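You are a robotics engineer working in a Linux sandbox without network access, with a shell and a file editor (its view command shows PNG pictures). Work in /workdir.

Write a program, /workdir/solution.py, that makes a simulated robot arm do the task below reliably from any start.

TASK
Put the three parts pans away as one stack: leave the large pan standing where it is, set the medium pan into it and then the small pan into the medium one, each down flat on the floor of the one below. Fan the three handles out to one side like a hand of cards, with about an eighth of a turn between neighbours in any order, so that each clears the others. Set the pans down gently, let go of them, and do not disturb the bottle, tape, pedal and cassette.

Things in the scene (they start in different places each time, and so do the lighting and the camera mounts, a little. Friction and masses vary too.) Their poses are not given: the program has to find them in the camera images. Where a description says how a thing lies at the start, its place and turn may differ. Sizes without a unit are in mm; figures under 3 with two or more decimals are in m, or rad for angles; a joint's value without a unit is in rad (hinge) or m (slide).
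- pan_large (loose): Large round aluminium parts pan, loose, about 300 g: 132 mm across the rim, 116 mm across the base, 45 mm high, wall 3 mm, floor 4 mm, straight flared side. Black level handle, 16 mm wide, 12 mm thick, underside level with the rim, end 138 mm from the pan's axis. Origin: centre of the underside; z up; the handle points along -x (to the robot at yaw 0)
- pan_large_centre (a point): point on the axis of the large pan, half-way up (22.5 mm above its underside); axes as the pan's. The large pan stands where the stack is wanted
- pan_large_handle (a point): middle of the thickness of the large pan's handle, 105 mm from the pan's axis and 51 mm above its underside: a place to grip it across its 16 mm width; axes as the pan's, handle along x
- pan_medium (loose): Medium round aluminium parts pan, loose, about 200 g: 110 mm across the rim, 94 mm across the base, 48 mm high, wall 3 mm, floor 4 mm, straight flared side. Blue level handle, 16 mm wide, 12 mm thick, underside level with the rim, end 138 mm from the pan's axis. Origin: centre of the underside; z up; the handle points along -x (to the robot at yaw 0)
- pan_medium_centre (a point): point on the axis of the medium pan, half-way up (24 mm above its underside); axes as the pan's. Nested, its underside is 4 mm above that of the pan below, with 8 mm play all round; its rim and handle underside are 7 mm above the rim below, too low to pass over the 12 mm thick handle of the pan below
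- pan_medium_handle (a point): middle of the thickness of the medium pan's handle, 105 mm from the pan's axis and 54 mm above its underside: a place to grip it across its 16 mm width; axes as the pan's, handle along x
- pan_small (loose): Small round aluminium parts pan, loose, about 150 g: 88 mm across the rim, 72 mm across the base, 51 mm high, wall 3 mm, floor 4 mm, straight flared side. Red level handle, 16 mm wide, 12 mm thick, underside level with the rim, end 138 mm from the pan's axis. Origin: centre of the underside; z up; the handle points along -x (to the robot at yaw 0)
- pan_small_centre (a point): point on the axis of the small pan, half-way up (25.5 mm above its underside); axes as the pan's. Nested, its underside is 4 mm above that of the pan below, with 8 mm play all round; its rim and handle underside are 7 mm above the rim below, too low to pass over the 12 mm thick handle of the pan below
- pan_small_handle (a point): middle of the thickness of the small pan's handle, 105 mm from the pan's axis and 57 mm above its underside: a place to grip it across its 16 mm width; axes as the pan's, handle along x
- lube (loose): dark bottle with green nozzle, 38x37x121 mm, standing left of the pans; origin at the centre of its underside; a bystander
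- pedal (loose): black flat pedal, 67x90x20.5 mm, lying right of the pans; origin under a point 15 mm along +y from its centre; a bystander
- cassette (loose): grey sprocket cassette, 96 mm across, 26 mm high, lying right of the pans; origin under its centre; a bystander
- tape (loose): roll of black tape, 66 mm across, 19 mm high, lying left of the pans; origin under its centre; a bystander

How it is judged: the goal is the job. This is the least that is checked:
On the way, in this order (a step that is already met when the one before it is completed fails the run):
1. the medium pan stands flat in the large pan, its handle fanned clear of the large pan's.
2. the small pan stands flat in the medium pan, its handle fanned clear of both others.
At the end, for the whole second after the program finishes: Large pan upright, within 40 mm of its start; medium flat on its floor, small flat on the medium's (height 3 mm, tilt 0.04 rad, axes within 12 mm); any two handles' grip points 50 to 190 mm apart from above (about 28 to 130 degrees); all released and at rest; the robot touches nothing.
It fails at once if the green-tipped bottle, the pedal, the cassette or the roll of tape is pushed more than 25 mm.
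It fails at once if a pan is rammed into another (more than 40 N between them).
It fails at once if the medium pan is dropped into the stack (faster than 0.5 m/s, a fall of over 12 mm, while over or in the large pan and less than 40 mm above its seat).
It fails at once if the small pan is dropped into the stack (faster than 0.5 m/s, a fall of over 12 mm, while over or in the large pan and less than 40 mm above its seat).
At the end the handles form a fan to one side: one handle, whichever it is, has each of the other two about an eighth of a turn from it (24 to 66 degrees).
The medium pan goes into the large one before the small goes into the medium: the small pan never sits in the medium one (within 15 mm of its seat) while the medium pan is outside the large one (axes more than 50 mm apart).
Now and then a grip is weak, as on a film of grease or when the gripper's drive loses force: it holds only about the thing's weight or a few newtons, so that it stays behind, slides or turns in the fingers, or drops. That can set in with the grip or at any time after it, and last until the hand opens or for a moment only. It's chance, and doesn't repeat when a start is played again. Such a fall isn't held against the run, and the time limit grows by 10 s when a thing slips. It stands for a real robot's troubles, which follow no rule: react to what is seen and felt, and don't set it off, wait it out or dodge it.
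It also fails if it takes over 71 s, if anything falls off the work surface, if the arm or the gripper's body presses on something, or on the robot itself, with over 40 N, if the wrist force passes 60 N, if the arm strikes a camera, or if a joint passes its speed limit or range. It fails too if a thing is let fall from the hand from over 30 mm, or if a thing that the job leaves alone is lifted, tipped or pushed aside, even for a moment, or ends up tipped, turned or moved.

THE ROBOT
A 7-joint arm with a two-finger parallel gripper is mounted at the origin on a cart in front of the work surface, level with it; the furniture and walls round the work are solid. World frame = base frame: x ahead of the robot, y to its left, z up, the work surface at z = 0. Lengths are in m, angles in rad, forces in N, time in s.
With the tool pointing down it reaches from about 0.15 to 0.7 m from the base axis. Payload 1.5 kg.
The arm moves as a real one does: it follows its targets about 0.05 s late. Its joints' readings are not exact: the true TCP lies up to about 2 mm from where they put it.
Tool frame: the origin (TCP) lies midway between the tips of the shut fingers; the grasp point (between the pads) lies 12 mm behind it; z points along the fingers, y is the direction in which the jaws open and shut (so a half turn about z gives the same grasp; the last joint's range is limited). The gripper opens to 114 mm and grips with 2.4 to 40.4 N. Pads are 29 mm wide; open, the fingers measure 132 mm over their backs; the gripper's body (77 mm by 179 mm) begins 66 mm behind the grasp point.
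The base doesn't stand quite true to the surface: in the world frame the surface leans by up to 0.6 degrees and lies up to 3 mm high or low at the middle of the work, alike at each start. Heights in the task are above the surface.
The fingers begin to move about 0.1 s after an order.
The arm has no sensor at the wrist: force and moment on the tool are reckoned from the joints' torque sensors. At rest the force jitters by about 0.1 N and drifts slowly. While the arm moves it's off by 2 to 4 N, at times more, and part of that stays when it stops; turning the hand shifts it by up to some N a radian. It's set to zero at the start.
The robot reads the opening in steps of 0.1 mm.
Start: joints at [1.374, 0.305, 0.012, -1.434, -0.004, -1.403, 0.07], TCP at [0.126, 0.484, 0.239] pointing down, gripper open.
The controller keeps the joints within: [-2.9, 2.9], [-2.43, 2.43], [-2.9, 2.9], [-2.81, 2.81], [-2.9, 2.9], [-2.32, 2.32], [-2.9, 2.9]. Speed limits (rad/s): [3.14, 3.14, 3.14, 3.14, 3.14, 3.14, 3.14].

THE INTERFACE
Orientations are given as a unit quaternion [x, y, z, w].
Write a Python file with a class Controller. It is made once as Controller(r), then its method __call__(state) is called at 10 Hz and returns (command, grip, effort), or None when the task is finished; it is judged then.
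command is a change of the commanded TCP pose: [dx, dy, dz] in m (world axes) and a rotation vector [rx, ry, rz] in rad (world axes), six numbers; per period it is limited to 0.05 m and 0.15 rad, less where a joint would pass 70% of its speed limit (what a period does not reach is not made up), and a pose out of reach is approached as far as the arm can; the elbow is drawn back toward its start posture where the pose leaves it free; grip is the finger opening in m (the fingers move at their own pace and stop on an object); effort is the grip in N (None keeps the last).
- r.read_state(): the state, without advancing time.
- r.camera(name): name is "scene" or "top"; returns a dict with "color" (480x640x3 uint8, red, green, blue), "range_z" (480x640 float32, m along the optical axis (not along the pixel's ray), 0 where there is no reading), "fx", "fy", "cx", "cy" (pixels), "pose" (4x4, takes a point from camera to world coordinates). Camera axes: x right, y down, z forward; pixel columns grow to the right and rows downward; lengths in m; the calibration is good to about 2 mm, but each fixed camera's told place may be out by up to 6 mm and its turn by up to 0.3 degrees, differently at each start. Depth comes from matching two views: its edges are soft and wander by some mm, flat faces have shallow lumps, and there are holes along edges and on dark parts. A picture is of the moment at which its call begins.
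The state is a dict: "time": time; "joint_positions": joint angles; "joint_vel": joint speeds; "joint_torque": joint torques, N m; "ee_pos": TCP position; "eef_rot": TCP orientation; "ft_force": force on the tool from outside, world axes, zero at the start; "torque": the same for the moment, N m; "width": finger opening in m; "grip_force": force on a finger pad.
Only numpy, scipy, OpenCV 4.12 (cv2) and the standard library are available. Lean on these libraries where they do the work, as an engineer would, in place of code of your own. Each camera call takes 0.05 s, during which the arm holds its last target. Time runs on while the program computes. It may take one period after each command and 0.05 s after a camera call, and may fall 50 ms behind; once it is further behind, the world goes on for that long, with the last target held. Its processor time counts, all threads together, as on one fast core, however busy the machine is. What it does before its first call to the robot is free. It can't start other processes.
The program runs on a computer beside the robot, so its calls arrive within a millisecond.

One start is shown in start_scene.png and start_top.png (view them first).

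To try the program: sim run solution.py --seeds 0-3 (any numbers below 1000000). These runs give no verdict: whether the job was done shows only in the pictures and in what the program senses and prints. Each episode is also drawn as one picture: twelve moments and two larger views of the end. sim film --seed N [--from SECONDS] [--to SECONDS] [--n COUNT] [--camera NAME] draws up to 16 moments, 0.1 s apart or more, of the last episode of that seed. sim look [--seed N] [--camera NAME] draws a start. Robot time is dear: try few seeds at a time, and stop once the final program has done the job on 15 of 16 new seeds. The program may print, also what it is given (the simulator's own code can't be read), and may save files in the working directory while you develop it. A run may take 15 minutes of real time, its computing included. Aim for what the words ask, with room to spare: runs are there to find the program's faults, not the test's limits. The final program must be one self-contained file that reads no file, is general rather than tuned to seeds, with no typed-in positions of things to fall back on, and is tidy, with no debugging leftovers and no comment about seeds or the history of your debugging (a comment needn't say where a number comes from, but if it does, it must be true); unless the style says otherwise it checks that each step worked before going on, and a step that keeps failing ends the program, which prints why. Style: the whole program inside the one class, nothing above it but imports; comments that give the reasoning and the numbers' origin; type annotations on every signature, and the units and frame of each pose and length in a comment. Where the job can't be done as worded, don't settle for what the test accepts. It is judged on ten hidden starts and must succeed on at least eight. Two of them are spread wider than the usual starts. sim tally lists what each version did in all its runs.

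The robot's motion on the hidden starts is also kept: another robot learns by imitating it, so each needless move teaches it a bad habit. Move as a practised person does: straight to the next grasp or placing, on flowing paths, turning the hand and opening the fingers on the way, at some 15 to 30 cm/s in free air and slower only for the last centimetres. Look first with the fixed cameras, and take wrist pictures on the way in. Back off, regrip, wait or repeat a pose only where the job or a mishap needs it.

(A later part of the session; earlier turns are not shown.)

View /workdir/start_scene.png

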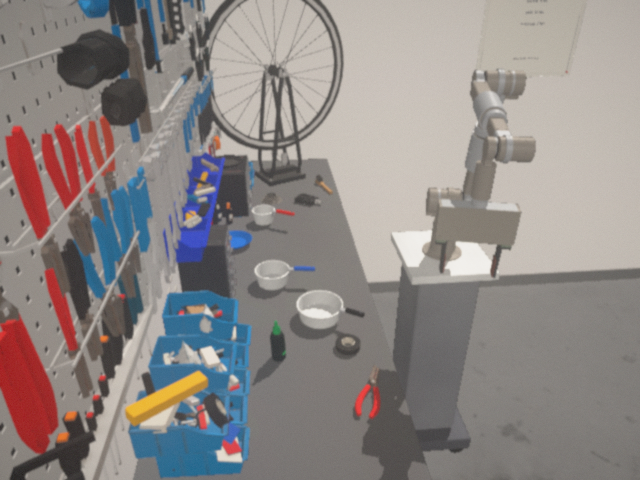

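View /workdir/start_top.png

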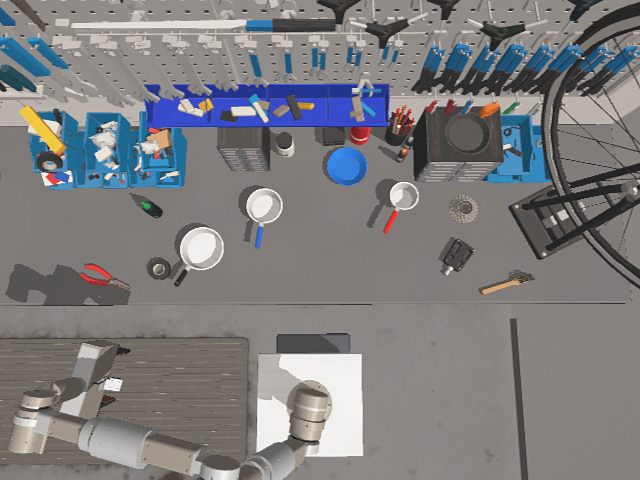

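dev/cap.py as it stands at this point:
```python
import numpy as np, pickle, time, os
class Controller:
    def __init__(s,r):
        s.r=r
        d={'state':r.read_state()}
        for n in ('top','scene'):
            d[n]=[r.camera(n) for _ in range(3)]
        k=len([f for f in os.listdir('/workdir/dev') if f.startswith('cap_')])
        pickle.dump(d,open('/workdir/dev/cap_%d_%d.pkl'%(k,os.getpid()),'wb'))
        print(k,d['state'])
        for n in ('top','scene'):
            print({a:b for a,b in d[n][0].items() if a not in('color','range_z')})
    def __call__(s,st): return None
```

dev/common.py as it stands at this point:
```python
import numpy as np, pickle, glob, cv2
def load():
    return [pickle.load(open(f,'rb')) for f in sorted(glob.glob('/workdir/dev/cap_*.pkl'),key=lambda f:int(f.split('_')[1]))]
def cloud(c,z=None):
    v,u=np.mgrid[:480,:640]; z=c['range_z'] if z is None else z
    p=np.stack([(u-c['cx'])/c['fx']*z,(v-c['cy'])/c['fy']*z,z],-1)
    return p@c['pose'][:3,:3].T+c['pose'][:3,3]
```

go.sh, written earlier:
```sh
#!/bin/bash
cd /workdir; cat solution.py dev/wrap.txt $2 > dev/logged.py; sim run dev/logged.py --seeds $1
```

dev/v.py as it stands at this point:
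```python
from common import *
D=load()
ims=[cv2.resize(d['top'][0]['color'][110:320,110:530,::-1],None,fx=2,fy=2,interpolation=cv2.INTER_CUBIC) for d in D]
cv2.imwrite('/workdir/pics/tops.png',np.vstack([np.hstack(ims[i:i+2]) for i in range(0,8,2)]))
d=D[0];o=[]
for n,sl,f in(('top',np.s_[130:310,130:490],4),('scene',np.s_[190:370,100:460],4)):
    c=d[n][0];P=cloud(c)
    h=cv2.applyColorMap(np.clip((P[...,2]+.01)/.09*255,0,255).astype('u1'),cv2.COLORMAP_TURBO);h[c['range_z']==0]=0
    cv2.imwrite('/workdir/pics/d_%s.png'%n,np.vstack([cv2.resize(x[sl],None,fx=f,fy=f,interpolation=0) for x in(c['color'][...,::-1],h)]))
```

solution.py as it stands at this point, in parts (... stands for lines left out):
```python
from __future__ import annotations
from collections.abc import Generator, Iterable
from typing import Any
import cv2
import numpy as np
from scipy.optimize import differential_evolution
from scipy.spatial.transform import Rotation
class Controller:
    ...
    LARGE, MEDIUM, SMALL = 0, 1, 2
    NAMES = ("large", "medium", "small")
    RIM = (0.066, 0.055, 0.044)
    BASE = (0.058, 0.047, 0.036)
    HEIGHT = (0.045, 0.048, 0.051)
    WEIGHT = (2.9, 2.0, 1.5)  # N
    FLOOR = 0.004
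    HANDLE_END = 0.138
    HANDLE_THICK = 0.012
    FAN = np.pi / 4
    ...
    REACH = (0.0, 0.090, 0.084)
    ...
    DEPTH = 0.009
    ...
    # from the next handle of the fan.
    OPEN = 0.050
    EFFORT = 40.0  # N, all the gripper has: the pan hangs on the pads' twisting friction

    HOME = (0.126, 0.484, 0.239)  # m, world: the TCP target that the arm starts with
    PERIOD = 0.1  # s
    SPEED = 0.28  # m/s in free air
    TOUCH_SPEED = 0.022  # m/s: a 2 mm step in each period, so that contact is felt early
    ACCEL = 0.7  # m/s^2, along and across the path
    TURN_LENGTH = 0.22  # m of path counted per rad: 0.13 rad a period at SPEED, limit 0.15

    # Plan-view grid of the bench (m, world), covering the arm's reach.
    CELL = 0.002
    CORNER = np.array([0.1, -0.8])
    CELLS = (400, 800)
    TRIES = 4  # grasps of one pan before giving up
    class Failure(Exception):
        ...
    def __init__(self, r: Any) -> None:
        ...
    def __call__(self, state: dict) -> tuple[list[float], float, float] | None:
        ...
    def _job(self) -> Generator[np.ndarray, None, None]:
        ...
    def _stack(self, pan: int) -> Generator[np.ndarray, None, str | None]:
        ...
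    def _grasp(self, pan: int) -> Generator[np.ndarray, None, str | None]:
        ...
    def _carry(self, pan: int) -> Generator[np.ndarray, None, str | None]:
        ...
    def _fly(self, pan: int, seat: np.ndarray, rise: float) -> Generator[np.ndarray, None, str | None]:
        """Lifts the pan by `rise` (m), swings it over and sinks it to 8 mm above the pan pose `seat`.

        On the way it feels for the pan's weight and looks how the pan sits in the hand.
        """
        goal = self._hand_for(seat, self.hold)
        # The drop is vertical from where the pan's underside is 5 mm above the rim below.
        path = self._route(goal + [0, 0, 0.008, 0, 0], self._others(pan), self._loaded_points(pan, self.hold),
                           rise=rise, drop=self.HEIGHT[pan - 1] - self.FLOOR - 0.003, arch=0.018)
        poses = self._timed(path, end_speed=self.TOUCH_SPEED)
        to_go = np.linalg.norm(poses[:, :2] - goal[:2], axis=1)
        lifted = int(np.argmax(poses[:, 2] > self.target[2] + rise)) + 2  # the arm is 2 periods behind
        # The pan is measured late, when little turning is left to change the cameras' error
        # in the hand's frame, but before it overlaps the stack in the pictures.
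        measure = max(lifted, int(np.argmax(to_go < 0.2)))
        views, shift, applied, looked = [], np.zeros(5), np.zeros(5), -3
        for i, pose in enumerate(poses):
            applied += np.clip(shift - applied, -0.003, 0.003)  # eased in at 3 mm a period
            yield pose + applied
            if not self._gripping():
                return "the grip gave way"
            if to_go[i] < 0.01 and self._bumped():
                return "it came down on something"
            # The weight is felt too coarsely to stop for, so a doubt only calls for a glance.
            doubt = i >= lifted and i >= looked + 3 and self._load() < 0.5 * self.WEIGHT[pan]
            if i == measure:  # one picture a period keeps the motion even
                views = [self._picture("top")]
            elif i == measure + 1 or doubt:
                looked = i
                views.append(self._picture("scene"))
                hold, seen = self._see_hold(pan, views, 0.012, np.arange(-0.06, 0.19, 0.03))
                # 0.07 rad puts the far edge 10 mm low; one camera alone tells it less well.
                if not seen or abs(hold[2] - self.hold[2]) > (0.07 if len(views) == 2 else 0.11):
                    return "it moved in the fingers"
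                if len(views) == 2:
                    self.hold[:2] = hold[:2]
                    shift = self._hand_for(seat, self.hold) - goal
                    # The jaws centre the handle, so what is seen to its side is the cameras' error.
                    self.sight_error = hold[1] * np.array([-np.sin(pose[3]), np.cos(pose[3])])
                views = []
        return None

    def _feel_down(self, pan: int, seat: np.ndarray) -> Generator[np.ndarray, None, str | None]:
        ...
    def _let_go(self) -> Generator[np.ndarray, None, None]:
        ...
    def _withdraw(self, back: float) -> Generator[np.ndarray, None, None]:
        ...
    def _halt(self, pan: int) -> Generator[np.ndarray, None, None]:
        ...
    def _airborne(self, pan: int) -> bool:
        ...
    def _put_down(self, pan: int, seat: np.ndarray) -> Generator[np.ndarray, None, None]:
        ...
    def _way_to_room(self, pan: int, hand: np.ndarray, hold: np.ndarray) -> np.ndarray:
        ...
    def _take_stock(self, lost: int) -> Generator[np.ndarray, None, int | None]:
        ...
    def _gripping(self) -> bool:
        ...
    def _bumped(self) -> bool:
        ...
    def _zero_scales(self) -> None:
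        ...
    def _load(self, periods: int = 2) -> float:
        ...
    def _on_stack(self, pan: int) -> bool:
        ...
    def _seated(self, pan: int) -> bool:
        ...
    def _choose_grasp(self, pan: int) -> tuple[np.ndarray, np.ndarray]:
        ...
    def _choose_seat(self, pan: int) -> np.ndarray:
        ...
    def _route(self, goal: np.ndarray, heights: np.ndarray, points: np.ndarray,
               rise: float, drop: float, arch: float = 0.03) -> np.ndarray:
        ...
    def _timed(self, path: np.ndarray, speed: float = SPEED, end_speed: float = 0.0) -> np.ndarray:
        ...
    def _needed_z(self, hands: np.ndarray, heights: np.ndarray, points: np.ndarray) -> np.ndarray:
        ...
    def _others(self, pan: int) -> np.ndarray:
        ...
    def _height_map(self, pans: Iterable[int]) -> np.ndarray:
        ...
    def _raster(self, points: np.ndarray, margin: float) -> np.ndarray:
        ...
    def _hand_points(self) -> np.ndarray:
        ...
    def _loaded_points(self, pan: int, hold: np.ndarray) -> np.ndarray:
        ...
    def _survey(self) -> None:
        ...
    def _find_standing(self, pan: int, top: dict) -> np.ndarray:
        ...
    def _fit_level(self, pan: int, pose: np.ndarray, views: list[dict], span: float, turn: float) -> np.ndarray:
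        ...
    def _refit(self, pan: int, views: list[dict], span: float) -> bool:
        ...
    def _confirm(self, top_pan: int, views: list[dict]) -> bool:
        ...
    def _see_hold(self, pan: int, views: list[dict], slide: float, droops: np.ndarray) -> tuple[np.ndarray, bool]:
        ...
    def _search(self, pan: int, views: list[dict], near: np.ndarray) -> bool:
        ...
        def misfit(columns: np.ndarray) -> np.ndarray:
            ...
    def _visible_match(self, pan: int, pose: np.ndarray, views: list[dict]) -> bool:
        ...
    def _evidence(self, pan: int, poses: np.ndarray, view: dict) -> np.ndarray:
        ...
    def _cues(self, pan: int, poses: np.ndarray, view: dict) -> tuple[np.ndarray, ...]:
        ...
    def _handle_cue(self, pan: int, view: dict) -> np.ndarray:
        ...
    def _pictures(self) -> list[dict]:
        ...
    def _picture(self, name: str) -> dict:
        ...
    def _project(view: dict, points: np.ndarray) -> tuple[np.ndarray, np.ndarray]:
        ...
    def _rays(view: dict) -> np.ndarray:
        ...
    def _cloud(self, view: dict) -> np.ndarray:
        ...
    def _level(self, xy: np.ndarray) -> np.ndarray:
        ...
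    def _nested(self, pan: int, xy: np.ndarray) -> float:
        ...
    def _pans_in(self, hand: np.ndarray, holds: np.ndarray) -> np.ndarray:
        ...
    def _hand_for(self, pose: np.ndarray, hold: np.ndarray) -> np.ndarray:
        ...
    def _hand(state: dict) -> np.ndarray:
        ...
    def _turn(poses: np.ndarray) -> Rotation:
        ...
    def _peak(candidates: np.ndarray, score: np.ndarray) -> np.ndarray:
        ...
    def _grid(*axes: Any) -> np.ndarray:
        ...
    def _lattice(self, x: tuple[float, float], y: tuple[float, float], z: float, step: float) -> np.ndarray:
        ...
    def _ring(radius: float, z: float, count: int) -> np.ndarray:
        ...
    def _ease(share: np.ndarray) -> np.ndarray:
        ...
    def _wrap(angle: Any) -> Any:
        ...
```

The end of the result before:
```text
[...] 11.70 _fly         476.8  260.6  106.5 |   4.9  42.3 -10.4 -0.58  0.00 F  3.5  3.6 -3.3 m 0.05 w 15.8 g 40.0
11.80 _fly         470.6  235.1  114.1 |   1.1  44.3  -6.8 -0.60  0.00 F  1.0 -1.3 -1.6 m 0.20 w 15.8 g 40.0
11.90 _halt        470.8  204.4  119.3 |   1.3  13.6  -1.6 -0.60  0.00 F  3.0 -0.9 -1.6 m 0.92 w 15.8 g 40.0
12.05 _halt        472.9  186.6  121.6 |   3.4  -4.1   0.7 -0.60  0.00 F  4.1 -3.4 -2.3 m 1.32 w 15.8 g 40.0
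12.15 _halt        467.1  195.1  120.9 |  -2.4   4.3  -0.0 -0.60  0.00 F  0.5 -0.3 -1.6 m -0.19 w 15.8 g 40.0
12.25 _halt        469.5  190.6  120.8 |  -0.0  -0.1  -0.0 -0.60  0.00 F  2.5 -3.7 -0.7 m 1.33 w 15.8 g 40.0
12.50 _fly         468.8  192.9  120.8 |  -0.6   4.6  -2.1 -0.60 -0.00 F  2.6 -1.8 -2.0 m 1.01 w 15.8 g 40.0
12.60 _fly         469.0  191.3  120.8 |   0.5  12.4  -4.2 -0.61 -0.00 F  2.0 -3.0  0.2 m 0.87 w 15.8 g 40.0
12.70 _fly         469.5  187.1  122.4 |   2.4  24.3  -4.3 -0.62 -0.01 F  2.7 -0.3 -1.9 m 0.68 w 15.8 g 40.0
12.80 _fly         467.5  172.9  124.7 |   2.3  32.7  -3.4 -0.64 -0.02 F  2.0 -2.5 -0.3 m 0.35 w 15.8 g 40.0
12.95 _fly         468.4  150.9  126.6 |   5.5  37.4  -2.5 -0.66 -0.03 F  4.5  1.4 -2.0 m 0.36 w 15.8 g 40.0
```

```bash
cd /workdir; python3 - <<'E'
s=open('solution.py').read()
def rep(a,b):
    global s
    assert s.count(a)==1,a
    s=s.replace(a,b)
rep("""        # The pan is measured late, when little turning is left to change the cameras' error
        # in the hand's frame, but before it overlaps the stack in the pictures.
        measure = max(lifted, int(np.argmax(to_go < 0.2)))
""","""        # The pan is measured when little turning is left to change the cameras' error in the
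        # hand's frame, yet with at least 8 cm to go in which to correct the aim.
        ripe = (to_go < 0.2) & (np.abs(poses[:, 3] - goal[3]) < 0.35) | (to_go < 0.08)
        measure = max(lifted, int(np.argmax(ripe)))
""")
rep("TOUCH_SPEED = 0.022  # m/s: a 2 mm step in each period, so that contact is felt early","TOUCH_SPEED = 0.016  # m/s: so that contact is felt before it has grown past about 10 N")
rep("goal + [0, 0, 0.008, 0, 0]","goal + [0, 0, 0.006, 0, 0]")
rep("sinks it to 8 mm above","sinks it to 6 mm above")
rep("self.HEIGHT[pan - 1] - self.FLOOR - 0.003","self.HEIGHT[pan - 1] - self.FLOOR - 0.001")
open('solution.py','w').write(s)
E
cat > dev/inj.txt <<'E'

Logged = Controller
import json
class Controller(Logged):
    fired=None; done=False; spoof=False; plan=None
    def __call__(s,st):
        if s.spoof and st['grip_force']>1: st=dict(st,grip_force=39.9)
        return super().__call__(st)
    def inject(s,out):
        if s.plan is None:
            g=np.random.default_rng(int(abs(s.p0[0,1])*1e3)+json.load(open('/workdir/dev/salt.json')))
            s.plan=dict(pan=int(g.integers(1,3)),kind=str(g.choice(['weak','grease','grease','drop','blip'])),frac=float(g.choice([.99,.7,.45,.25,.12,.03])),eff=float(g.choice([2.4,4,8])));s.d0=None
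            print('PLAN',s.plan)
        p=s.plan;c,gr,e=out
        if s.done: return out
        if s.fired is None and s.where()=='_fly' and s.cur==p['pan']:
            d=np.hypot(*(s.target-s._hand_for(s.seat,s.hold))[:2]);s.d0=s.d0 or d
            if d<=p['frac']*s.d0 or p['frac']>.9: s.fired=0;print('%.1f INJECT at %.3f to go'%(s.state['time'],d));s.spoof=p['kind']!='weak'
        if s.fired is not None:
            s.fired+=1
            if gr>0.01 or (p['kind']=='blip' and s.fired>2) or (p['kind']=='drop' and s.fired>3): s.done=True;s.spoof=False;return out
            return (c,.03,e) if p['kind']=='drop' else (c,gr,p['eff'])
        return out
E
echo 0 > dev/salt.json; rm dev/logs/*; dev/go.sh 10-15 dev/inj.txt | grep -v drawn
```

```text
seed 10: ran (22.08 s, 0.58 s of it while the program computed)
  peaks (forces smoothed over 0.04 s; joint_speed as a share of its limit): {'wrist_N': 5.7, 'joint_speed': 0.55}
  printed:
    pans [ 0.54  -0.297 -0.606  0.5    0.197  0.283  0.609  0.021 -0.267] shift [-1.057  2.144]
    PLAN {'pan': 1, 'kind': 'drop', 'frac': 0.7, 'eff': 4.0}
    4.3 INJECT at 0.357 to go
    4.5 fly: the grip gave way 0.022746 0.0
    4.8 hold 1 [123.822  -6.168  -0.304  11.072] False [[5, 0, 33, 0], [14, 0, 48, 12]]
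    5.5 s, medium pan: it fell from the fingers; looking again
    search 1 True [ 0.488 -0.012  0.048  0.539 -0.036  0.032] [[45, 11, 48, 12], [38, 9, 48, 12]]
    10.1 hold 1 [89.797  2.637  0.01   9.923] True [[22, 3, 48, 12]]
    10.7 hold 1 [90.02   2.301  0.02   9.923] True [[16, 2, 30, 5], [19, 3, 48, 12]]
    12.5 touch dz 1.2 F 5.9
    15.5 confirm 1 True [-0.928 -1.074] [[33, 11, 48, 12], [10, 0, 14, 9]]
    17.2 hold 2 [82.38   2.302  0.011 11.247] True [[21, 0, 25, 2], [32, 6, 48, 12]]
    18.0 hold 2 [81.884  7.566 -0.    11.247] True [[27, 7, 48, 12]]
    19.1 touch dz 1.2 F 6.8
    20.6 confirm 2 True [1.679 0.468] [[28, 0, 34, 0], [30, 10, 48, 12]]
    The pans are stacked and their handles fanned.
    END med-large [-0.78  -0.894] small-med [0.944 0.509] fan [92. 41.] large moved [ 0.136 -0.291]
    log 2969_1591
seed 11: ran (16.31 s, 0.21 s of it while the program computed)
  peaks (forces smoothed over 0.04 s; joint_speed as a share of its limit): {'wrist_N': 8.46, 'joint_speed': 0.42}
  printed:
    pans [ 0.631  0.006 -0.86   0.549 -0.139 -0.546  0.543  0.416  0.315] shift [3.011 0.497]
    PLAN {'pan': 2, 'kind': 'blip', 'frac': 0.99, 'eff': 8.0}
    4.6 hold 1 [90.661 -0.575  0.003 10.711] True [[20, 6, 48, 12]]
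    5.0 hold 1 [90.362 -3.884  0.004 10.711] True [[19, 0, 33, 1], [21, 6, 48, 12]]
    6.7 touch dz -0.7 F 10.6
    9.5 confirm 1 True [2.982 3.219] [[36, 11, 48, 12], [22, 11, 48, 12]]
    9.9 INJECT at 0.449 to go
    11.3 hold 2 [82.131  2.042 -0.005  9.545] True [[13, 3, 16, 3], [18, 7, 48, 12]]
    12.0 hold 2 [82.753  1.886 -0.007  9.545] True [[25, 7, 48, 12]]
    13.3 touch dz -0.2 F 6.4
    14.8 confirm 2 True [ 0.781 -0.234] [[19, 0, 26, 0], [24, 11, 48, 12]]
    The pans are stacked and their handles fanned.
    END med-large [4.056 3.748] small-med [-0.1   -1.923] fan [45. 91.] large moved [-0.001 -0.361]
    log 0059_1594
seed 12: ran (23.42 s, 0.67 s of it while the program computed)
  peaks (forces smoothed over 0.04 s; joint_speed as a share of its limit): {'wrist_N': 16.54, 'joint_speed': 0.51}
  printed:
    pans [ 0.539 -0.138 -0.015  0.461  0.372 -0.48   0.62   0.082  0.247] shift [-0.36  -0.939]
    PLAN {'pan': 1, 'kind': 'blip', 'frac': 0.7, 'eff': 2.4}
    4.1 INJECT at 0.333 to go
    4.2 hold 1 [81.897 11.769  0.203 11.481] False [[16, 5, 48, 12]]
    4.2 fly: it moved in the fingers 0.016014 39.9
    4.5 hold 1 [90.52   2.275  0.953 11.481] True [[18, 0, 45, 0], [25, 1, 48, 12]]
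    4.8 put down, airborne False
    7.4 s, medium pan: it moved in the fingers; looking again
    search 1 True [ 0.408  0.262  0.048 -0.597 -0.016  0.024] [[37, 11, 48, 12], [37, 11, 48, 12]]
    12.9 hold 1 [90.313  1.973  0.01   9.723] True [[43, 2, 48, 4], [41, 6, 46, 12]]
    13.5 hold 1 [92.333  0.228  0.011  9.723] True [[35, 4, 44, 12]]
    13.9 hold 1 [91.913  0.097  0.007  9.723] True [[35, 5, 45, 12]]
    14.9 touch dz -0.9 F 9.9
    17.2 confirm 1 True [-0.788 -1.003] [[38, 11, 48, 12], [16, 7, 19, 9]]
    18.6 hold 2 [86.976  1.76  -0.006  9.876] True [[5, 1, 13, 2], [45, 5, 48, 12]]
    20.4 touch dz 0.4 F 10.6
    21.9 confirm 2 True [ 0.658 -0.245] [[29, 0, 33, 0], [37, 9, 48, 12]]
    The pans are stacked and their handles fanned.
    END med-large [-1.047 -0.832] small-med [ 0.598 -0.564] fan [-42.  47.] large moved [ 0.602 -0.231]
    log 1375_1596
seed 13: stopped at 0.25 s: the program stopped with an error, or used up its computing time (0.25 s, 0.05 s of it while the program computed)
  peaks (forces smoothed over 0.04 s; joint_speed as a share of its limit): {'wrist_N': 0.57, 'joint_speed': 0.02}
  printed:
    Traceback (most recent call last):
      File "/workdir/dev/logged.py", line 860, in __call__
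        return super().__call__(st)
               ~~~~~~~~~~~~~~~~^^^^
      File "/workdir/dev/logged.py", line 822, in __call__
        print('END med-large',(s.pans[1]-s.pans[0])[:2]*1e3,'small-med',(s.pans[2]-s.pans[1])[:2]*1e3,'fan',np.degrees(s.pans[1:,3]-s.pans[0,3]).round(),'large moved',(s.pans[0]-s.p0[0])[:2]*1e3)
                                                                                                                                                                                  ^^^^
    AttributeError: 'Controller' object has no attribute 'p0'. Did you mean: 't0'?
    Stopped: cannot find the large pan
seed 14: ran (18.84 s, 0.64 s of it while the program computed)
  peaks (forces smoothed over 0.04 s; joint_speed as a share of its limit): {'wrist_N': 5.89, 'joint_speed': 0.58}
  printed:
    pans [ 0.507  0.298  0.459  0.482 -0.1    0.515  0.521  0.138 -0.29 ] shift [2.999 1.999]
    PLAN {'pan': 1, 'kind': 'weak', 'frac': 0.12, 'eff': 2.4}
    5.4 hold 1 [92.419  2.443  0.008 10.402] True [[7, 0, 18, 1], [10, 3, 48, 12]]
    5.9 INJECT at 0.027 to go
    6.0 fly: the grip gave way 0.016218 2.4245088547468185
    6.3 hold 1 [109.126  -3.553  -0.166  10.402] False [[2, 0, 13, 0], [17, 8, 48, 12]]
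    6.5 put down, airborne False
    8.5 s, medium pan: the grip gave way; looking again
    search 1 True [ 0.509  0.299  0.055  1.265 -0.028 -0.015] [[36, 11, 48, 12], [33, 10, 48, 12]]
    12.8 confirm 1 True [2.49  8.255] [[19, 0, 27, 0], [33, 9, 48, 12]]
    13.9 hold 2 [94.094  7.287  0.001 10.757] True [[38, 3, 48, 7], [36, 7, 48, 12]]
    15.8 touch dz -0.3 F 8.4
    17.3 confirm 2 True [-0.358 -3.057] [[33, 7, 48, 8], [35, 11, 48, 12]]
    The pans are stacked and their handles fanned.
    END med-large [1.429 7.527] small-med [ 0.671 -1.342] fan [ 47. -45.] large moved [ 0.32  -3.538]
    log 2976_1626
seed 15: ran (10.77 s, 1.37 s of it while the program computed)
  peaks (forces smoothed over 0.04 s; joint_speed as a share of its limit): {'wrist_N': 1.93, 'joint_speed': 0.34}
  printed:
    pans [0.526 0.162 0.029 0.758 0.601 0.455 0.516 0.318 0.72 ] shift [-1.991  2.739]
    PLAN {'pan': 2, 'kind': 'grease', 'frac': 0.25, 'eff': 8.0}
    4.4 s, medium pan: the fingers missed the handle; looking again
    search 1 False [0.758 0.601 0.052 0.455 0.    0.   ] [[18, 4, 33, 12], [4, 4, 15, 12]]
    search 1 False [0.758 0.601 0.052 0.455 0.    0.   ] [[18, 4, 34, 12], [5, 4, 19, 12]]
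    Stopped: a pan is out of sight or does not lie so that it can be picked up
    END med-large [231.081 438.659] small-med [-240.623 -282.289] fan [39. 39.] large moved [-0.051 -0.062]
    log 1615_1634
6 run
```

```bash
cd /workdir; sed -i 's/range(3)\]/range(1)]/; /print/d; s/        for n in (.top.,.scene.):\n$//' dev/cap.py; cat > dev/cap.py <<'E'
import pickle, os
class Controller:
    def __init__(s,r):
        d={'state':r.read_state()}
        for n in ('top','scene'): d[n]=[r.camera(n)]
        pickle.dump(d,open('/workdir/dev/cap_%d_x.pkl'%os.getpid(),'wb'));print(os.getpid())
    def __call__(s,st): return None
E
sim run dev/cap.py --seeds 13-36 | grep -v -e peaks -e printed | paste - - | awk '{print $2,$NF}' | tr -d : > dev/map.txt; cd dev; while read s p; do [ -f cap_${p}_x.pkl ] && mv cap_${p}_x.pkl cap_${s}_s.pkl; done < map.txt; ls cap*; cat > v.py <<'E'
from common import *
D=load()[8:]
ims=[cv2.resize(d['top'][0]['color'][120:320,110:510,::-1],None,fx=1.25,fy=1.25,interpolation=cv2.INTER_CUBIC) for d in D]
for k,i in enumerate(ims):cv2.putText(i,str(13+k),(5,240),0,.7,(0,255,255),2)
cv2.imwrite('/workdir/pics/tops.png',np.vstack([np.hstack(ims[i:i+4]) for i in range(0,24,4)]))
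E
python3 v.py
```

View /workdir/pics/tops.png

```text
cap.py
cap_0_865.pkl
cap_13_s.pkl
cap_14_s.pkl
cap_15_s.pkl
cap_16_s.pkl
cap_17_s.pkl
cap_18_s.pkl
cap_19_s.pkl
cap_1_868.pkl
cap_20_s.pkl
cap_21_s.pkl
cap_22_s.pkl
cap_23_s.pkl
cap_24_s.pkl
cap_25_s.pkl
cap_26_s.pkl
cap_27_s.pkl
cap_28_s.pkl
cap_29_s.pkl
cap_2_870.pkl
cap_30_s.pkl
cap_31_s.pkl
cap_32_s.pkl
cap_33_s.pkl
cap_34_s.pkl
cap_35_s.pkl
cap_36_s.pkl
cap_3_871.pkl
cap_4_915.pkl
cap_5_918.pkl
cap_6_912.pkl
cap_7_921.pkl
```

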